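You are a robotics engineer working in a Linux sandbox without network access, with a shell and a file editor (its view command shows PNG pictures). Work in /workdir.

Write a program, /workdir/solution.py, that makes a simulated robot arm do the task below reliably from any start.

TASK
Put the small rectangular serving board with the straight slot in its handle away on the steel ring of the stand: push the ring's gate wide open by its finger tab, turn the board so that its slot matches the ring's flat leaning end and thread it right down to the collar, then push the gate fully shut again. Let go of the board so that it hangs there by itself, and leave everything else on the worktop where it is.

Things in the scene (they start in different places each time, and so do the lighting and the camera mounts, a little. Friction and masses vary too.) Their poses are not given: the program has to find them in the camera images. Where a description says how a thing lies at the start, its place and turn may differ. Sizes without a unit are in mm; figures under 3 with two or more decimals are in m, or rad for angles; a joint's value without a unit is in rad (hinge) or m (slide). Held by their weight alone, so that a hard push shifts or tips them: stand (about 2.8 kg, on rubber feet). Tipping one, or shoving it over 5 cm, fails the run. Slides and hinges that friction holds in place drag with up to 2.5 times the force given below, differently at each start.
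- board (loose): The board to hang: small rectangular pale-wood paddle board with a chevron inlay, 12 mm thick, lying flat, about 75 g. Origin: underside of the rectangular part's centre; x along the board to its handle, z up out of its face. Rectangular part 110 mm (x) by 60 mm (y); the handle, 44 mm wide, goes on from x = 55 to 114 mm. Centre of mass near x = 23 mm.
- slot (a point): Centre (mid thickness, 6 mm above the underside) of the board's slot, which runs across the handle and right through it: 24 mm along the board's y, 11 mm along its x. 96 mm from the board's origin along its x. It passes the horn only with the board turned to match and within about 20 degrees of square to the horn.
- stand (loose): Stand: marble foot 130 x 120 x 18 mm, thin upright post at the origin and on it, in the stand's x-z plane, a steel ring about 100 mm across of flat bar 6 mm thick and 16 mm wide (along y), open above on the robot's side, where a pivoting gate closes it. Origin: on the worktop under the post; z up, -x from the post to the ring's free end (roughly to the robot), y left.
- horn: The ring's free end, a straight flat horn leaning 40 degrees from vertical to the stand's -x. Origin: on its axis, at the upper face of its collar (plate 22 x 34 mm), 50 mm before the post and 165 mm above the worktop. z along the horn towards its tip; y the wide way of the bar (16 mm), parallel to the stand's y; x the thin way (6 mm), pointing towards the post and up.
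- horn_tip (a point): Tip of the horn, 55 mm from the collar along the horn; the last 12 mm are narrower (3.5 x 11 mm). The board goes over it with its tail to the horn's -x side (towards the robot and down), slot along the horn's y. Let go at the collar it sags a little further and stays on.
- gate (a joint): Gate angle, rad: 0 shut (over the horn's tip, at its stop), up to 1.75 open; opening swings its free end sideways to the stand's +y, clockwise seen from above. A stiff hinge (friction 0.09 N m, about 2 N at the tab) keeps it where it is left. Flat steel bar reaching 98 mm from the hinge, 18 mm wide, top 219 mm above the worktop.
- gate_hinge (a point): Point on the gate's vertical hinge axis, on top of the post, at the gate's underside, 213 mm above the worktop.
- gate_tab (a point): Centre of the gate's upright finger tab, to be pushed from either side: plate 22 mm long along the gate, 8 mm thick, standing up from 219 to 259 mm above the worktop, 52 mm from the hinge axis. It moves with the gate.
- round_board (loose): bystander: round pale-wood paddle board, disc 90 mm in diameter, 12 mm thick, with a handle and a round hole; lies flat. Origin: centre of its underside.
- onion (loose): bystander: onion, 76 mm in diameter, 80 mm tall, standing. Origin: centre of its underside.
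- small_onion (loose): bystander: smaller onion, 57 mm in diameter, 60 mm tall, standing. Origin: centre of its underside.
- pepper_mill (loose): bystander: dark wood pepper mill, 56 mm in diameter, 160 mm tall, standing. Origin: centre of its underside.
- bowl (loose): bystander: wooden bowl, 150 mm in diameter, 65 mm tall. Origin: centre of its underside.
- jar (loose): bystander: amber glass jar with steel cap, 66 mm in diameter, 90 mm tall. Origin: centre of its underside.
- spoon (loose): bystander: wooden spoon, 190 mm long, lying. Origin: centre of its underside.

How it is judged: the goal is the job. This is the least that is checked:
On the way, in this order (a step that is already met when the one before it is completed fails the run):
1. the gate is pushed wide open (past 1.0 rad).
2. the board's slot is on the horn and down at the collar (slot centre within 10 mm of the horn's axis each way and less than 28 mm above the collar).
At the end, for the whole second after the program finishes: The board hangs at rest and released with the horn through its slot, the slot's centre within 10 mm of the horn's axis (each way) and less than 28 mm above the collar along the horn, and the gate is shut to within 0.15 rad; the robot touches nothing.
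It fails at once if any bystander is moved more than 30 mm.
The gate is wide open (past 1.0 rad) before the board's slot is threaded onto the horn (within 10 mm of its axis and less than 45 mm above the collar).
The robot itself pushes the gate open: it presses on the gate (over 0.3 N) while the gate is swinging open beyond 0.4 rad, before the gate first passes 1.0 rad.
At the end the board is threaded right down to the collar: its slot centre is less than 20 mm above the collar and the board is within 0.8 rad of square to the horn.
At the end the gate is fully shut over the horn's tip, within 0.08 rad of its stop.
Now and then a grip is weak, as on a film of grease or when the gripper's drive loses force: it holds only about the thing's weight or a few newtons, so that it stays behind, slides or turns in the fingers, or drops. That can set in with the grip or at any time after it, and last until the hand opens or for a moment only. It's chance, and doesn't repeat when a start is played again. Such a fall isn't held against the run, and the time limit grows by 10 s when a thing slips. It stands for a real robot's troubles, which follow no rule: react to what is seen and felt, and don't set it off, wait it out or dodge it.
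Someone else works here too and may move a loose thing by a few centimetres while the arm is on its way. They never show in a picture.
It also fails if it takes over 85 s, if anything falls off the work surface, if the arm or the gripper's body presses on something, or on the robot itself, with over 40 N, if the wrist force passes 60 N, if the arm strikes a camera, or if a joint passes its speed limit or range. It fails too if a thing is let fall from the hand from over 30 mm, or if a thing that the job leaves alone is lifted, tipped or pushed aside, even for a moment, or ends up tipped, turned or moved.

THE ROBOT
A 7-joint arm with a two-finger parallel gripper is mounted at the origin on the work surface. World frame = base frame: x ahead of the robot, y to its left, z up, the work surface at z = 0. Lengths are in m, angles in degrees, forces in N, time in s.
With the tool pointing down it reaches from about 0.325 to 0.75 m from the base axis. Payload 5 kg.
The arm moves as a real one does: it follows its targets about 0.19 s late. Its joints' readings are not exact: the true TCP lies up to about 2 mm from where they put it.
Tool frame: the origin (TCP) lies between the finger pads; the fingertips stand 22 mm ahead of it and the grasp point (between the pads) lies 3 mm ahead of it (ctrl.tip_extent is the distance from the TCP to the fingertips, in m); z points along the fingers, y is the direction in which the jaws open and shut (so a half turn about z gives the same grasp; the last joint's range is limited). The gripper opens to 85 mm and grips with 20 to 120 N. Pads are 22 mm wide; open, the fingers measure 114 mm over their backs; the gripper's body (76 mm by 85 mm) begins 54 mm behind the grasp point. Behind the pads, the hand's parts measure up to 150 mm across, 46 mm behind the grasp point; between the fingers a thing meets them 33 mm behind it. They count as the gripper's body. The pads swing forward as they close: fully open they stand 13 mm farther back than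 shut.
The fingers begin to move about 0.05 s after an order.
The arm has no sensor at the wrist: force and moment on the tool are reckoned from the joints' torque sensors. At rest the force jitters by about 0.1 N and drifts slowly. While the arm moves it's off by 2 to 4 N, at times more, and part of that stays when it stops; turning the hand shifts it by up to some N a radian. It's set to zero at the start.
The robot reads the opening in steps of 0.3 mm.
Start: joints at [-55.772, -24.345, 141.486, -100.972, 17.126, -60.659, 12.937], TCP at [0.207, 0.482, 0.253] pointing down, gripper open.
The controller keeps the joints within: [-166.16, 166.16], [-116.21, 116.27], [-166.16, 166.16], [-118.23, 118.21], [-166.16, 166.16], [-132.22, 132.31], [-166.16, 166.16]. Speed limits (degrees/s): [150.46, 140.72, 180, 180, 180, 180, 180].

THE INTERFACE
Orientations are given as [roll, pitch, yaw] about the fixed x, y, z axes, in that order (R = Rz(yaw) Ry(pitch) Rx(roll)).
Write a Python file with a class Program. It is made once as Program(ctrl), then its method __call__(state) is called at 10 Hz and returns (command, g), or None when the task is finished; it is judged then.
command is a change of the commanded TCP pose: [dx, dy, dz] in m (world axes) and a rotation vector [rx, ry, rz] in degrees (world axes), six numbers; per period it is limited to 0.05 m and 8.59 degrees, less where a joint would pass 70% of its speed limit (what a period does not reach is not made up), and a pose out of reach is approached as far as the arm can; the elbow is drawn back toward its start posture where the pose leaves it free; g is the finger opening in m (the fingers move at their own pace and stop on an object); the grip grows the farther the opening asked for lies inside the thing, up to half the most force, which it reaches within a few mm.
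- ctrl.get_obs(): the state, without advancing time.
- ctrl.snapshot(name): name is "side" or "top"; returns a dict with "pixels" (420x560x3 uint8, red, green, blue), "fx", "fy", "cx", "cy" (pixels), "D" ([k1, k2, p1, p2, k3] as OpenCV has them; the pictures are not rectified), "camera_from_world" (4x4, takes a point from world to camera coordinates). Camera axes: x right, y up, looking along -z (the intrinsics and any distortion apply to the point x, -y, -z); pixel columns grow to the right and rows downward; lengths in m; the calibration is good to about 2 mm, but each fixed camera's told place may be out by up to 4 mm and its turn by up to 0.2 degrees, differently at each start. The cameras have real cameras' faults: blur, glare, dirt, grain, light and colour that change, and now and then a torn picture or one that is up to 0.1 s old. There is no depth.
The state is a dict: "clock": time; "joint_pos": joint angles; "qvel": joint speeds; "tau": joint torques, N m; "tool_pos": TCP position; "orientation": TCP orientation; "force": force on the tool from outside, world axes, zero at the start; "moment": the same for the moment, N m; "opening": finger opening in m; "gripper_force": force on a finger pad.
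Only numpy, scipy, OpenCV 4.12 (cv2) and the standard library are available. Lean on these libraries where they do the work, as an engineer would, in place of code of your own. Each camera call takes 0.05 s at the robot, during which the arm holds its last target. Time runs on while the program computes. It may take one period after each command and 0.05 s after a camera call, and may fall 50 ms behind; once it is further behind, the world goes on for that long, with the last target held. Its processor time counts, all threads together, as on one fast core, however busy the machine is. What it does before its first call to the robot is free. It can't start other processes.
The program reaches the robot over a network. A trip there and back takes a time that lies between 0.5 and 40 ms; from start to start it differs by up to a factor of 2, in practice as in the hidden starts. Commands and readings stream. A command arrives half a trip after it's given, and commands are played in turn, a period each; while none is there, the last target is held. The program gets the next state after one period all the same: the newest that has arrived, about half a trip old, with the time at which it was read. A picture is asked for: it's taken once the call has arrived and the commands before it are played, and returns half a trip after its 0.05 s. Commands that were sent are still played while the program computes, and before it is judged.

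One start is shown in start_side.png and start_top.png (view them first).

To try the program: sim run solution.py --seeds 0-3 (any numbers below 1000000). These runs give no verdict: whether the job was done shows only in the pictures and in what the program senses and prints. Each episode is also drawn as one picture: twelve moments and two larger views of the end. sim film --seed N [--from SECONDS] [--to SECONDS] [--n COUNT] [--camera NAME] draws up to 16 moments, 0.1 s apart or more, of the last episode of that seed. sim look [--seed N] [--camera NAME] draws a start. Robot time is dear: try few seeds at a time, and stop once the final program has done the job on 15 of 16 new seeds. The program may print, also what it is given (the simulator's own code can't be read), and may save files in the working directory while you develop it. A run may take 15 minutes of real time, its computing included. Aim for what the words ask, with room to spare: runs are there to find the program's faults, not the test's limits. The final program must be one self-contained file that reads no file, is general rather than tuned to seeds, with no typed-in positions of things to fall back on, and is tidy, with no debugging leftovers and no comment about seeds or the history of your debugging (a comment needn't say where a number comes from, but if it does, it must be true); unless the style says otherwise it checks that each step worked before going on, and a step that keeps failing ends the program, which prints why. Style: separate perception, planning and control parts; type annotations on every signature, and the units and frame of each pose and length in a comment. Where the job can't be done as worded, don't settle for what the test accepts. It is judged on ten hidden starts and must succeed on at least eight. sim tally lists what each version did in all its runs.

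View /workdir/start_side.png

View /workdir/start_top.png

```bash
cd /workdir; ls -la; sim --help; sim run --help; sim look --help; sim film --help; nproc; python3 -c "import cv2,scipy,numpy;print(cv2.__version__,scipy.__version__,numpy.__version__)"; pip list 2>/dev/null
```

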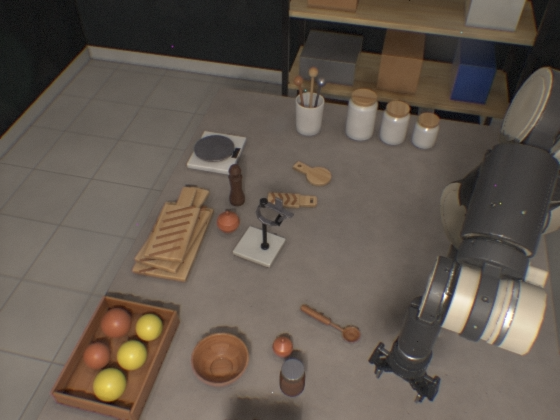

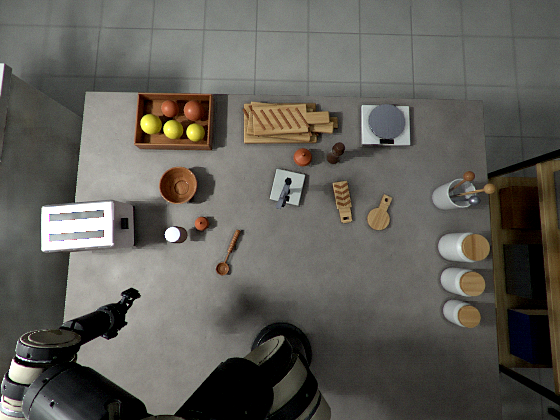

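```text
total 692
drwxr-xr-x  3 agent agent   4096 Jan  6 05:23 .
drwxr-xr-x 23 root  root    4096 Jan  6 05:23 ..
drwxr-xr-x  2 agent agent   4096 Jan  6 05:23 pics
-rw-r--r--  1 agent agent 299899 Jan  1  1970 start_side.png
-rw-r--r--  1 agent agent 390153 Jan  1  1970 start_top.png
usage: sim [-h] {run,look,film,tally} ...

positional arguments:
  {run,look,film,tally}

options:
  -h, --help            show this help message and exit
usage: sim run [-h] [--seeds SEEDS] [--film] program

positional arguments:
  program

options:
  -h, --help     show this help message and exit
  --seeds SEEDS
  --film
usage: sim look [-h] [--seed SEED] [--camera CAMERA]

options:
  -h, --help       show this help message and exit
  --seed SEED
  --camera CAMERA
usage: sim film [-h] [--seed SEED] [--from START] [--to STOP] [--n N]
                [--camera CAMERA]

options:
  -h, --help       show this help message and exit
  --seed SEED
  --from START
  --to STOP
  --n N
  --camera CAMERA
4
4.12.0 1.16.1 2.3.5
```

```bash
cd /workdir; mkdir -p dev; cat > dev/grab.py <<'E'
import numpy as np, pickle, time, os
class Program:
    def __init__(s,ctrl):
        s.c=ctrl; s.n=0
    def __call__(s,st):
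        d={'st':st}
        for n in ('side','top'):
            d[n]=[s.c.snapshot(n) for _ in range(4)]
        k=len([f for f in os.listdir('/workdir/dev') if f.startswith('g_')])
        pickle.dump(d,open('/workdir/dev/g_%d_%d.pkl'%(k,os.getpid()),'wb'))
        np.set_printoptions(precision=4,suppress=True)
        print(st, s.c.tip_extent, [a for a in dir(s.c) if a[0]!='_'])
        for n in ('side','top'):
            print({k:v for k,v in d[n][0].items() if k!='pixels'})
        return None
E
time sim run dev/grab.py --seeds 0-1; ls dev pics; sim look --seed 2; sim tally
```

```text
seed 0: ran (1.83 s)
  peaks (forces smoothed over 0.04 s; joint_speed as a share of its limit): {'wrist_N': 0.03, 'joint_speed': 0.0}
  printed:
    {'clock': 0.0, 'joint_pos': array([ -55.7714,  -24.3694,  141.4948, -100.9955,   17.1285,  -60.6589,
             12.9375]), 'qvel': array([-0.2232, -0.0929, -0.1789, -0.0092,  0.1335,  0.3531,  0.03  ]), 'tau': array([ -0.0491,  54.9313, -11.3486,  23.3568,  -1.8607,  -0.0292,
             0.0188]), 'tool_pos': array([0.2072, 0.4821, 0.253 ]), 'orientation': array([179.9739,   0.0411,  66.7475]), 'force': array([0., 0., 0.]), 'moment': array([-0.0028, -0.0018, -0.0042]), 'gripper_force': 0.0, 'opening': 0.08536500000000001} 0.022 ['PlanningError', 'get_obs', 'snapshot', 'tip_extent']
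    {'fx': 532.7, 'fy': 532.7, 'cx': 286.03333333333336, 'cy': 223.96666666666667, 'D': array([-0.0193,  0.    ,  0.    ,  0.    ,  0.    ]), 'camera_from_world': array([[-0.9745, -0.224 ,  0.013 ,  0.56  ],
           [ 0.1735, -0.7152,  0.677 , -0.2011],
           [-0.1423,  0.662 ,  0.7359, -1.5933],
           [ 0.    ,  0.    ,  0.    ,  1.    ]])}
    {'fx': 320.4075, 'fy': 320.45125, 'cx': 281.24125000000004, 'cy': 205.66750000000002, 'D': array([-0.033 ,  0.0374,  0.0003, -0.0001, -0.013 ]), 'camera_from_world': array([[-0.0059, -1.    ,  0.002 ,  0.0051],
           [ 0.9879, -0.0055,  0.1551, -0.5921],
           [-0.1551,  0.0029,  0.9879, -1.2049],
           [ 0.    ,  0.    ,  0.    ,  1.    ]])}
seed 1: ran (1.83 s)
  peaks (forces smoothed over 0.04 s; joint_speed as a share of its limit): {'wrist_N': 0.03, 'joint_speed': 0.0}
  printed:
    {'clock': 0.0, 'joint_pos': array([ -55.7713,  -24.3693,  141.4947, -100.9956,   17.1285,  -60.6586,
             12.9373]), 'qvel': array([-0.1908, -0.0107,  0.2433,  0.1822,  0.1613,  0.1851,  0.0934]), 'tau': array([ -0.0464,  54.9517, -11.3388,  23.3811,  -1.8425,  -0.0213,
             0.0185]), 'tool_pos': array([0.2072, 0.4821, 0.253 ]), 'orientation': array([179.974 ,   0.0408,  66.7476]), 'force': array([0., 0., 0.]), 'moment': array([ 0.0041, -0.0095,  0.0028]), 'gripper_force': 0.0, 'opening': 0.08536500000000001} 0.022 ['PlanningError', 'get_obs', 'snapshot', 'tip_extent']
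    {'fx': 532.7, 'fy': 532.7, 'cx': 286.03333333333336, 'cy': 223.96666666666667, 'D': array([-0.0193,  0.    ,  0.    ,  0.    ,  0.    ]), 'camera_from_world': array([[-0.9814, -0.1913, -0.0152,  0.5676],
           [ 0.1313, -0.7271,  0.6738, -0.1691],
           [-0.14  ,  0.6593,  0.7387, -1.6163],
           [ 0.    ,  0.    ,  0.    ,  1.    ]])}
    {'fx': 320.4075, 'fy': 320.45125, 'cx': 281.24125000000004, 'cy': 205.66750000000002, 'D': array([-0.033 ,  0.0374,  0.0003, -0.0001, -0.013 ]), 'camera_from_world': array([[-0.0203, -0.9998, -0.0016,  0.0246],
           [ 0.9865, -0.0203,  0.1625, -0.5889],
           [-0.1625,  0.0018,  0.9867, -1.226 ],
           [ 0.    ,  0.    ,  0.    ,  1.    ]])}
2 run
dev:
g_0_868.pkl
g_1_869.pkl
grab.py

pics:
picture: /workdir/pics/look_1.png
version 1, dev/grab.py: 2 runs, on seeds 0-1; peak wrist force 0 N, highest fall 0 mm, largest shift of a thing to be left alone 0 mm
The program as it stands hasn't run.

real	0m9.415s
user	0m0.035s
sys	0m0.015s
```

```bash
cd /workdir; rm dev/g_*; sed -i '/print/d; s/^        for n in (.side.,.top.):\n$//' dev/grab.py; cat > dev/grab.py <<'E'
import numpy as np, pickle, time, os
class Program:
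    def __init__(s,ctrl):
        s.c=ctrl; s.n=0
    def __call__(s,st):
        d={'st':st}
        for n in ('side','top'):
            d[n]=[s.c.snapshot(n) for _ in range(4)]
        k=int(d['top'][0]['camera_from_world'][0,3]*1e7)%100000
        pickle.dump(d,open('/workdir/dev/g_%d.pkl'%k,'wb'))
        print(k)
        return None
E
sim run dev/grab.py --seeds 0-11 | grep -v peaks | grep -v printed | paste - - ; ls pics
```

View /workdir/pics/look_1.png

```text
seed 0: ran (1.83 s)	    50885
seed 1: ran (1.83 s)	    46033
seed 2: ran (1.86 s)	    9414
seed 3: ran (1.81 s)	    75601
seed 4: ran (1.81 s)	    76448
seed 5: ran (1.88 s)	    10283
seed 6: ran (1.82 s)	    61557
seed 7: ran (1.83 s)	    26892
seed 8: ran (1.82 s)	    62303
seed 9: ran (1.88 s)	    36535
seed 10: ran (1.82 s)	    45182
seed 11: ran (1.85 s)	    94632
12 run	
look_1.png
```

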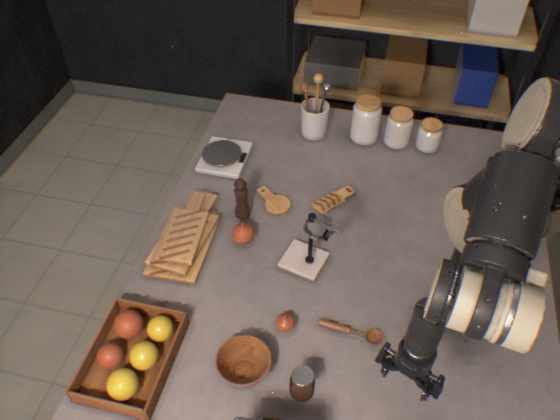

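```bash
cd /workdir/dev; i=0; for k in 50885 46033 9414 75601 76448 10283 61557 26892 62303 36535 45182 94632; do mv g_$k.pkl s$i.pkl; i=$((i+1)); done
cat > v.py <<'E'
import pickle,cv2,numpy as np
def load(i): return pickle.load(open(f's{i}.pkl','rb'))
def mean(d,n): return np.mean([s['pixels'] for s in d[n]],0).astype(np.uint8)[...,::-1]
if __name__=='__main__':
  for n,(x0,y0,w,h) in dict(top=(220,130,200,140),side=(190,140,200,160)).items():
    t=[cv2.resize(mean(load(i),n)[y0:y0+h,x0:x0+w],None,fx=2.5,fy=2.5,interpolation=cv2.INTER_CUBIC) for i in range(12)]
    cv2.imwrite(n+'.png',np.vstack([np.hstack(t[j*4:j*4+4]) for j in range(3)]))
  d=load(0)
  cv2.imwrite('z.png',np.hstack([cv2.resize(mean(d,'top')[150:240,260:370],None,fx=8,fy=8,interpolation=cv2.INTER_CUBIC),cv2.resize(mean(d,'side')[180:270,225:335],None,fx=8,fy=8,interpolation=cv2.INTER_CUBIC)]))
  for n in('top','side'): print(np.linalg.inv(d[n][0]['camera_from_world'])[:3,3])
E
python3 v.py
```

View /workdir/dev/top.png

View /workdir/dev/side.png

View /workdir/dev/z.png

```text
[0.39809095 0.0052781  1.28212338]
[0.35384061 1.03637867 1.30132315]
```

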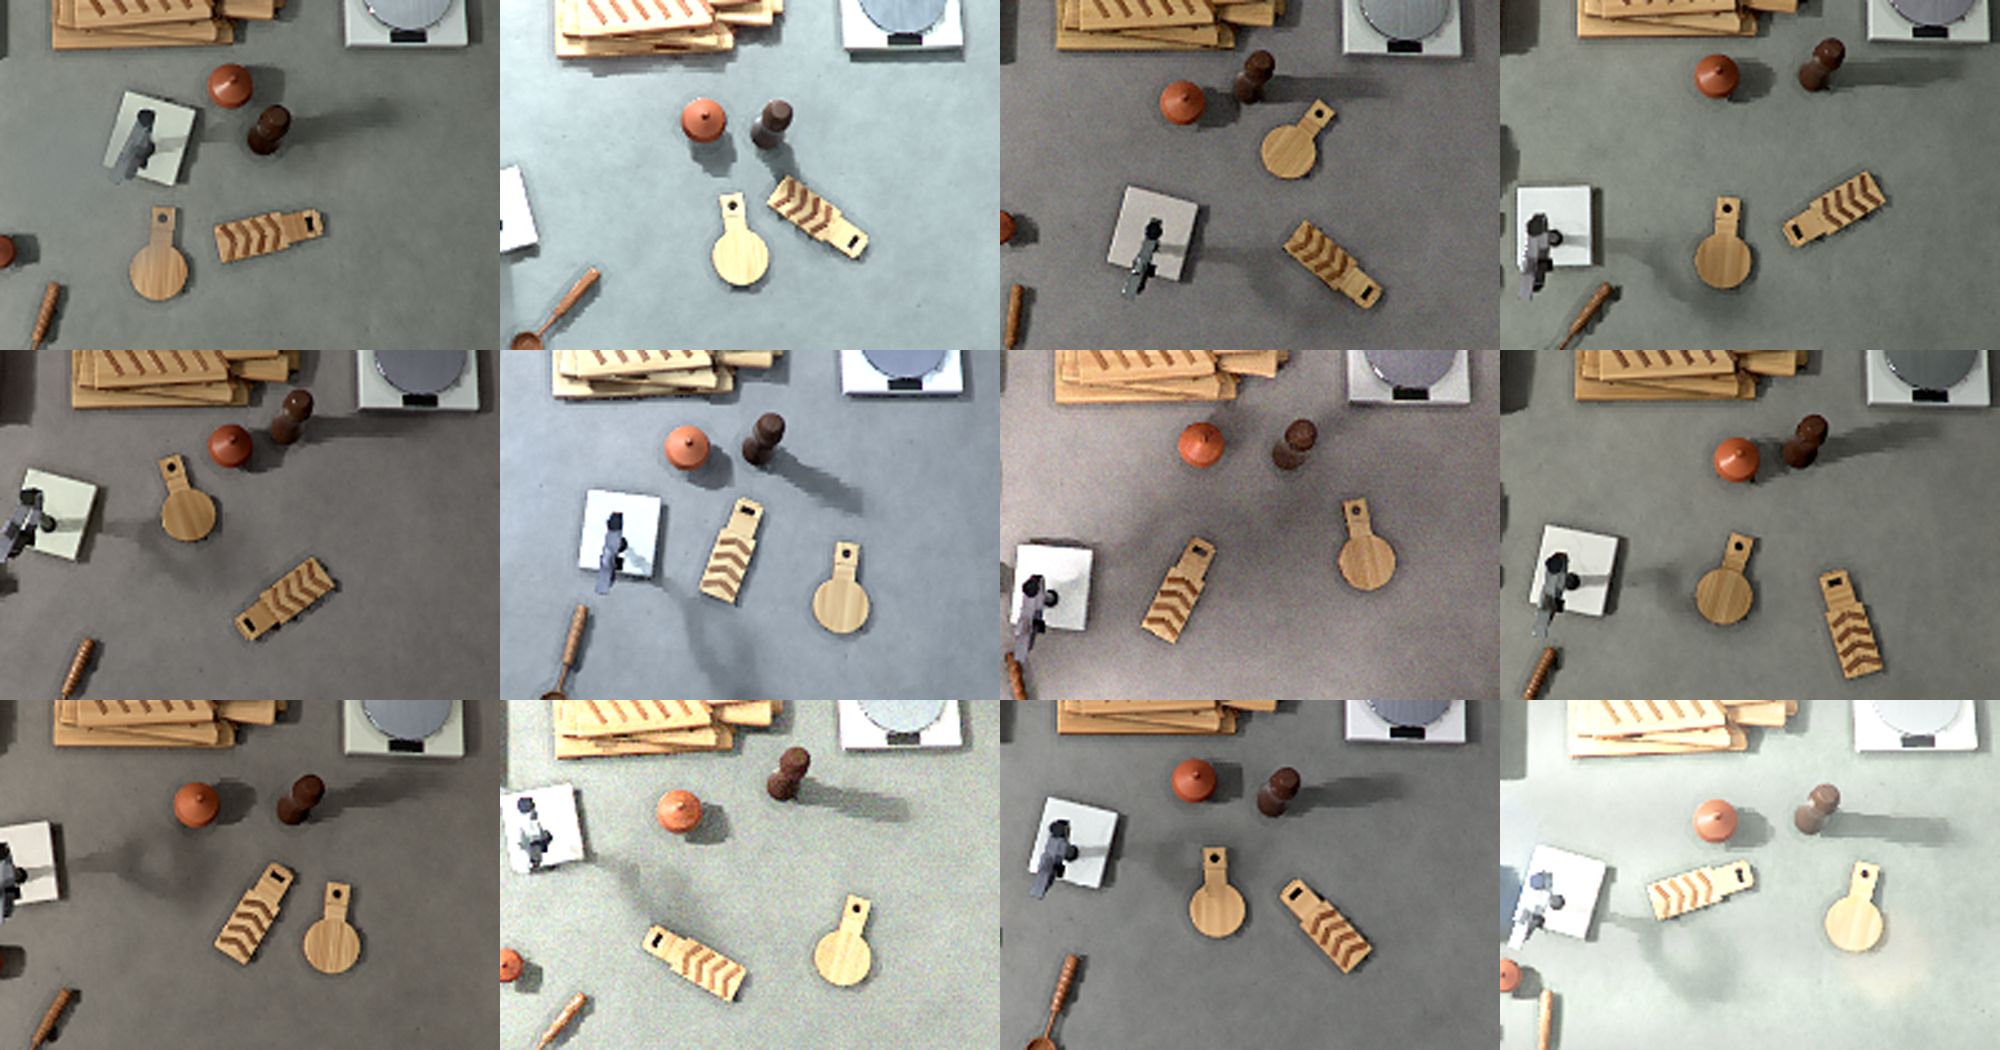

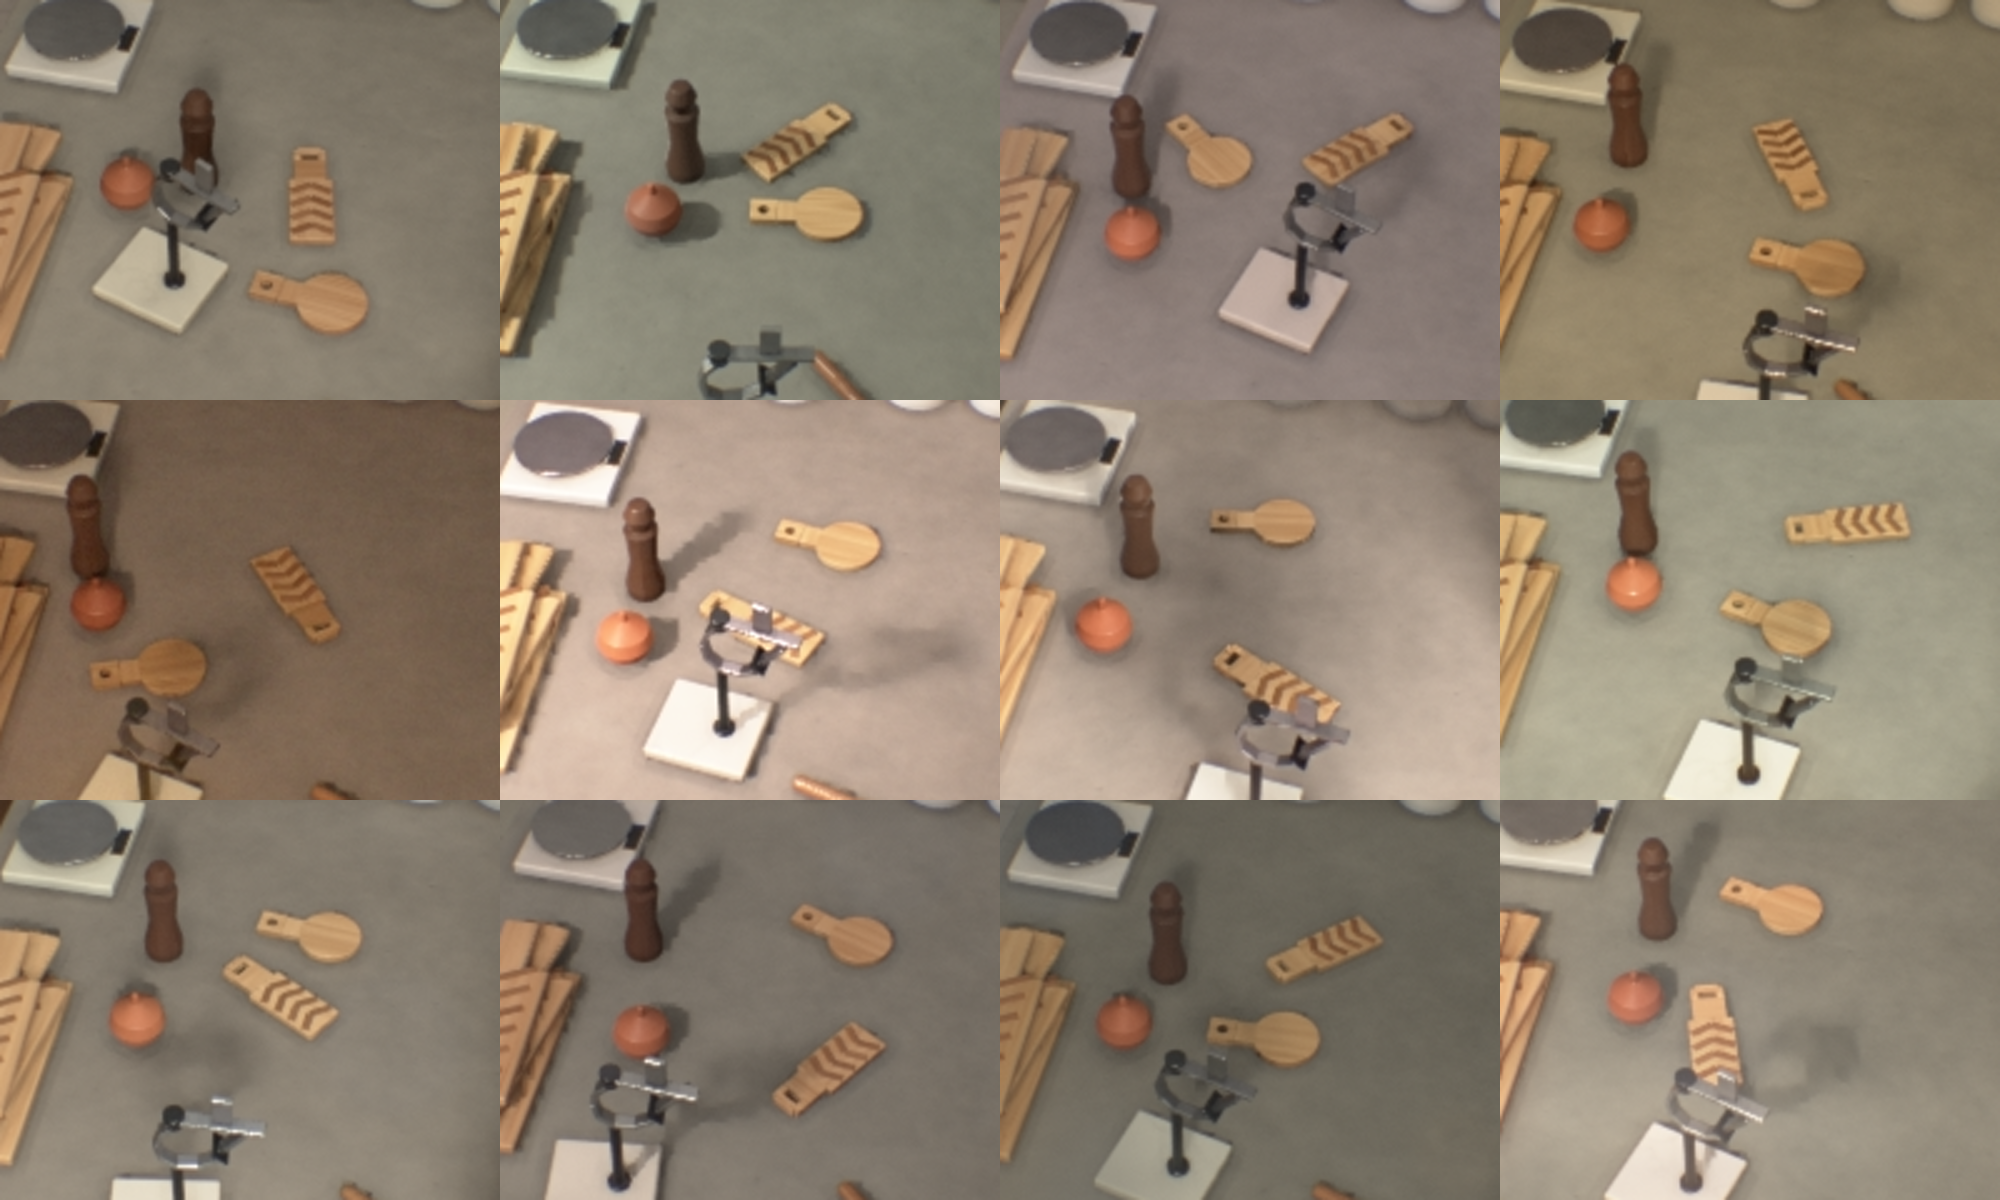

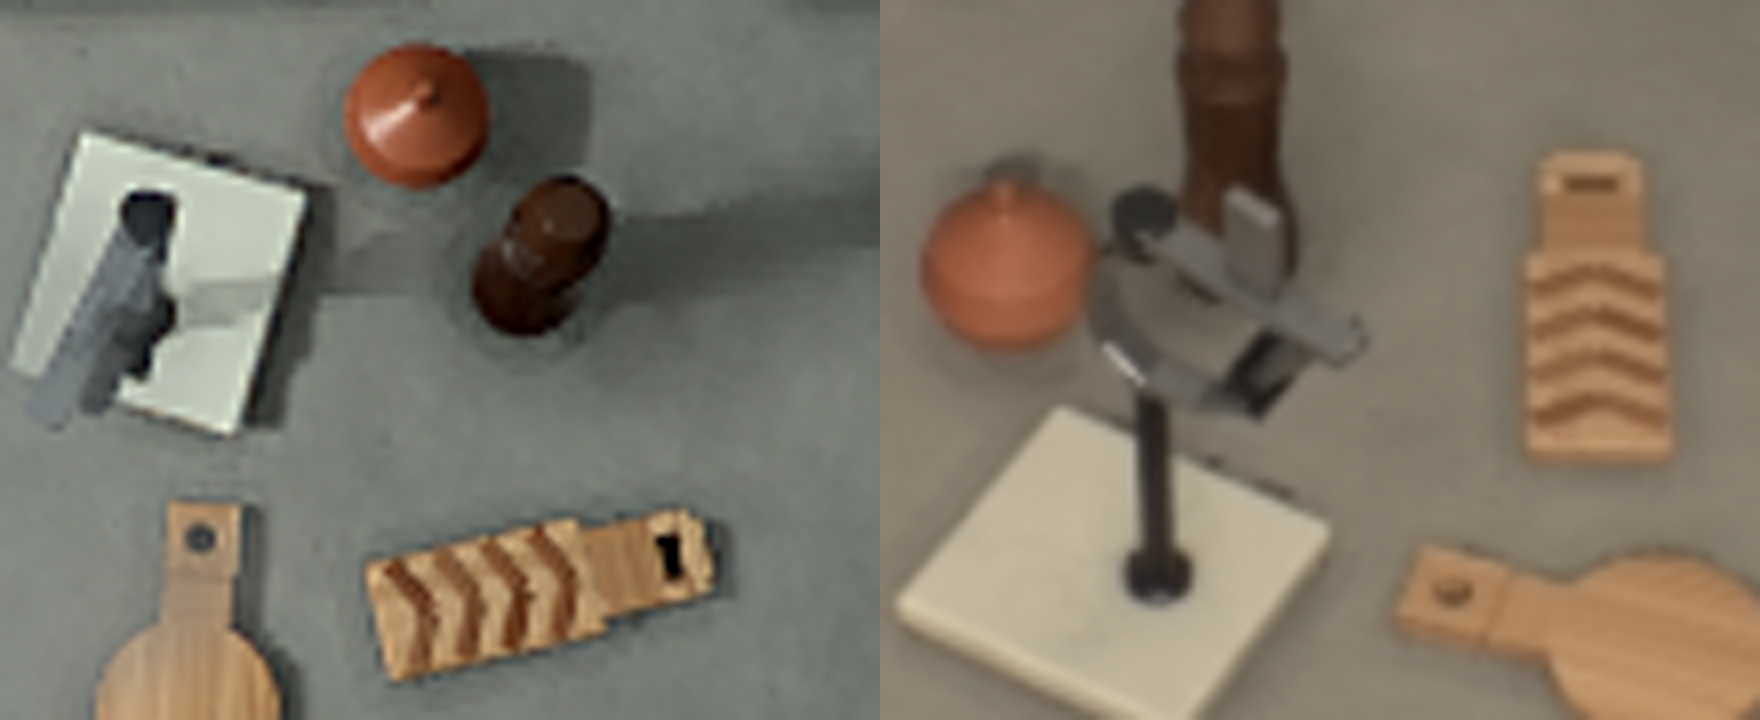

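```bash
cd /workdir/dev; cat > v2.py <<'E'
from v import *
def proj(s,P):
    T=s['camera_from_world'];p=(np.atleast_2d(P)@T[:3,:3].T+T[:3,3])*[1,-1,-1]
    K=np.array([[s['fx'],0,s['cx']],[0,s['fy'],s['cy']],[0,0,1]])
    return cv2.projectPoints(p,np.zeros(3),np.zeros(3),K,s['D'])[0][:,0]
def rect(d,n,z,x0,x1,y0,y1,res):
    X,Y=np.meshgrid(np.arange(x1,x0,-res),np.arange(y1,y0,-res),indexing='ij')
    uv=proj(d[n][0],np.c_[X.ravel(),Y.ravel(),np.full(X.size,z)]).reshape(*X.shape,2).astype('f4')
    return cv2.remap(mean(d,n),uv[...,0],uv[...,1],cv2.INTER_CUBIC)
if __name__=='__main__':
  for n in ('top','side'):
    t=[rect(load(i),n,0.012,0.25,0.95,-0.55,0.6,0.0022) for i in range(12)]
    cv2.imwrite(n+'.png',np.vstack([np.hstack(t[j*4:j*4+4]) for j in range(3)]))
  c={1:(285,290),3:(295,285),8:(262,280),9:(240,265),7:(290,268),2:(312,235)}
  t=[cv2.resize(mean(load(i),'side')[y-35:y+55,x-40:x+40],None,fx=8,fy=8,interpolation=cv2.INTER_LANCZOS4) for i,(x,y) in c.items()]
  cv2.imwrite('z.png',np.vstack([np.hstack(t[:3]),np.hstack(t[3:])]))
E
python3 v2.py
```

View /workdir/dev/top.png

View /workdir/dev/z.png

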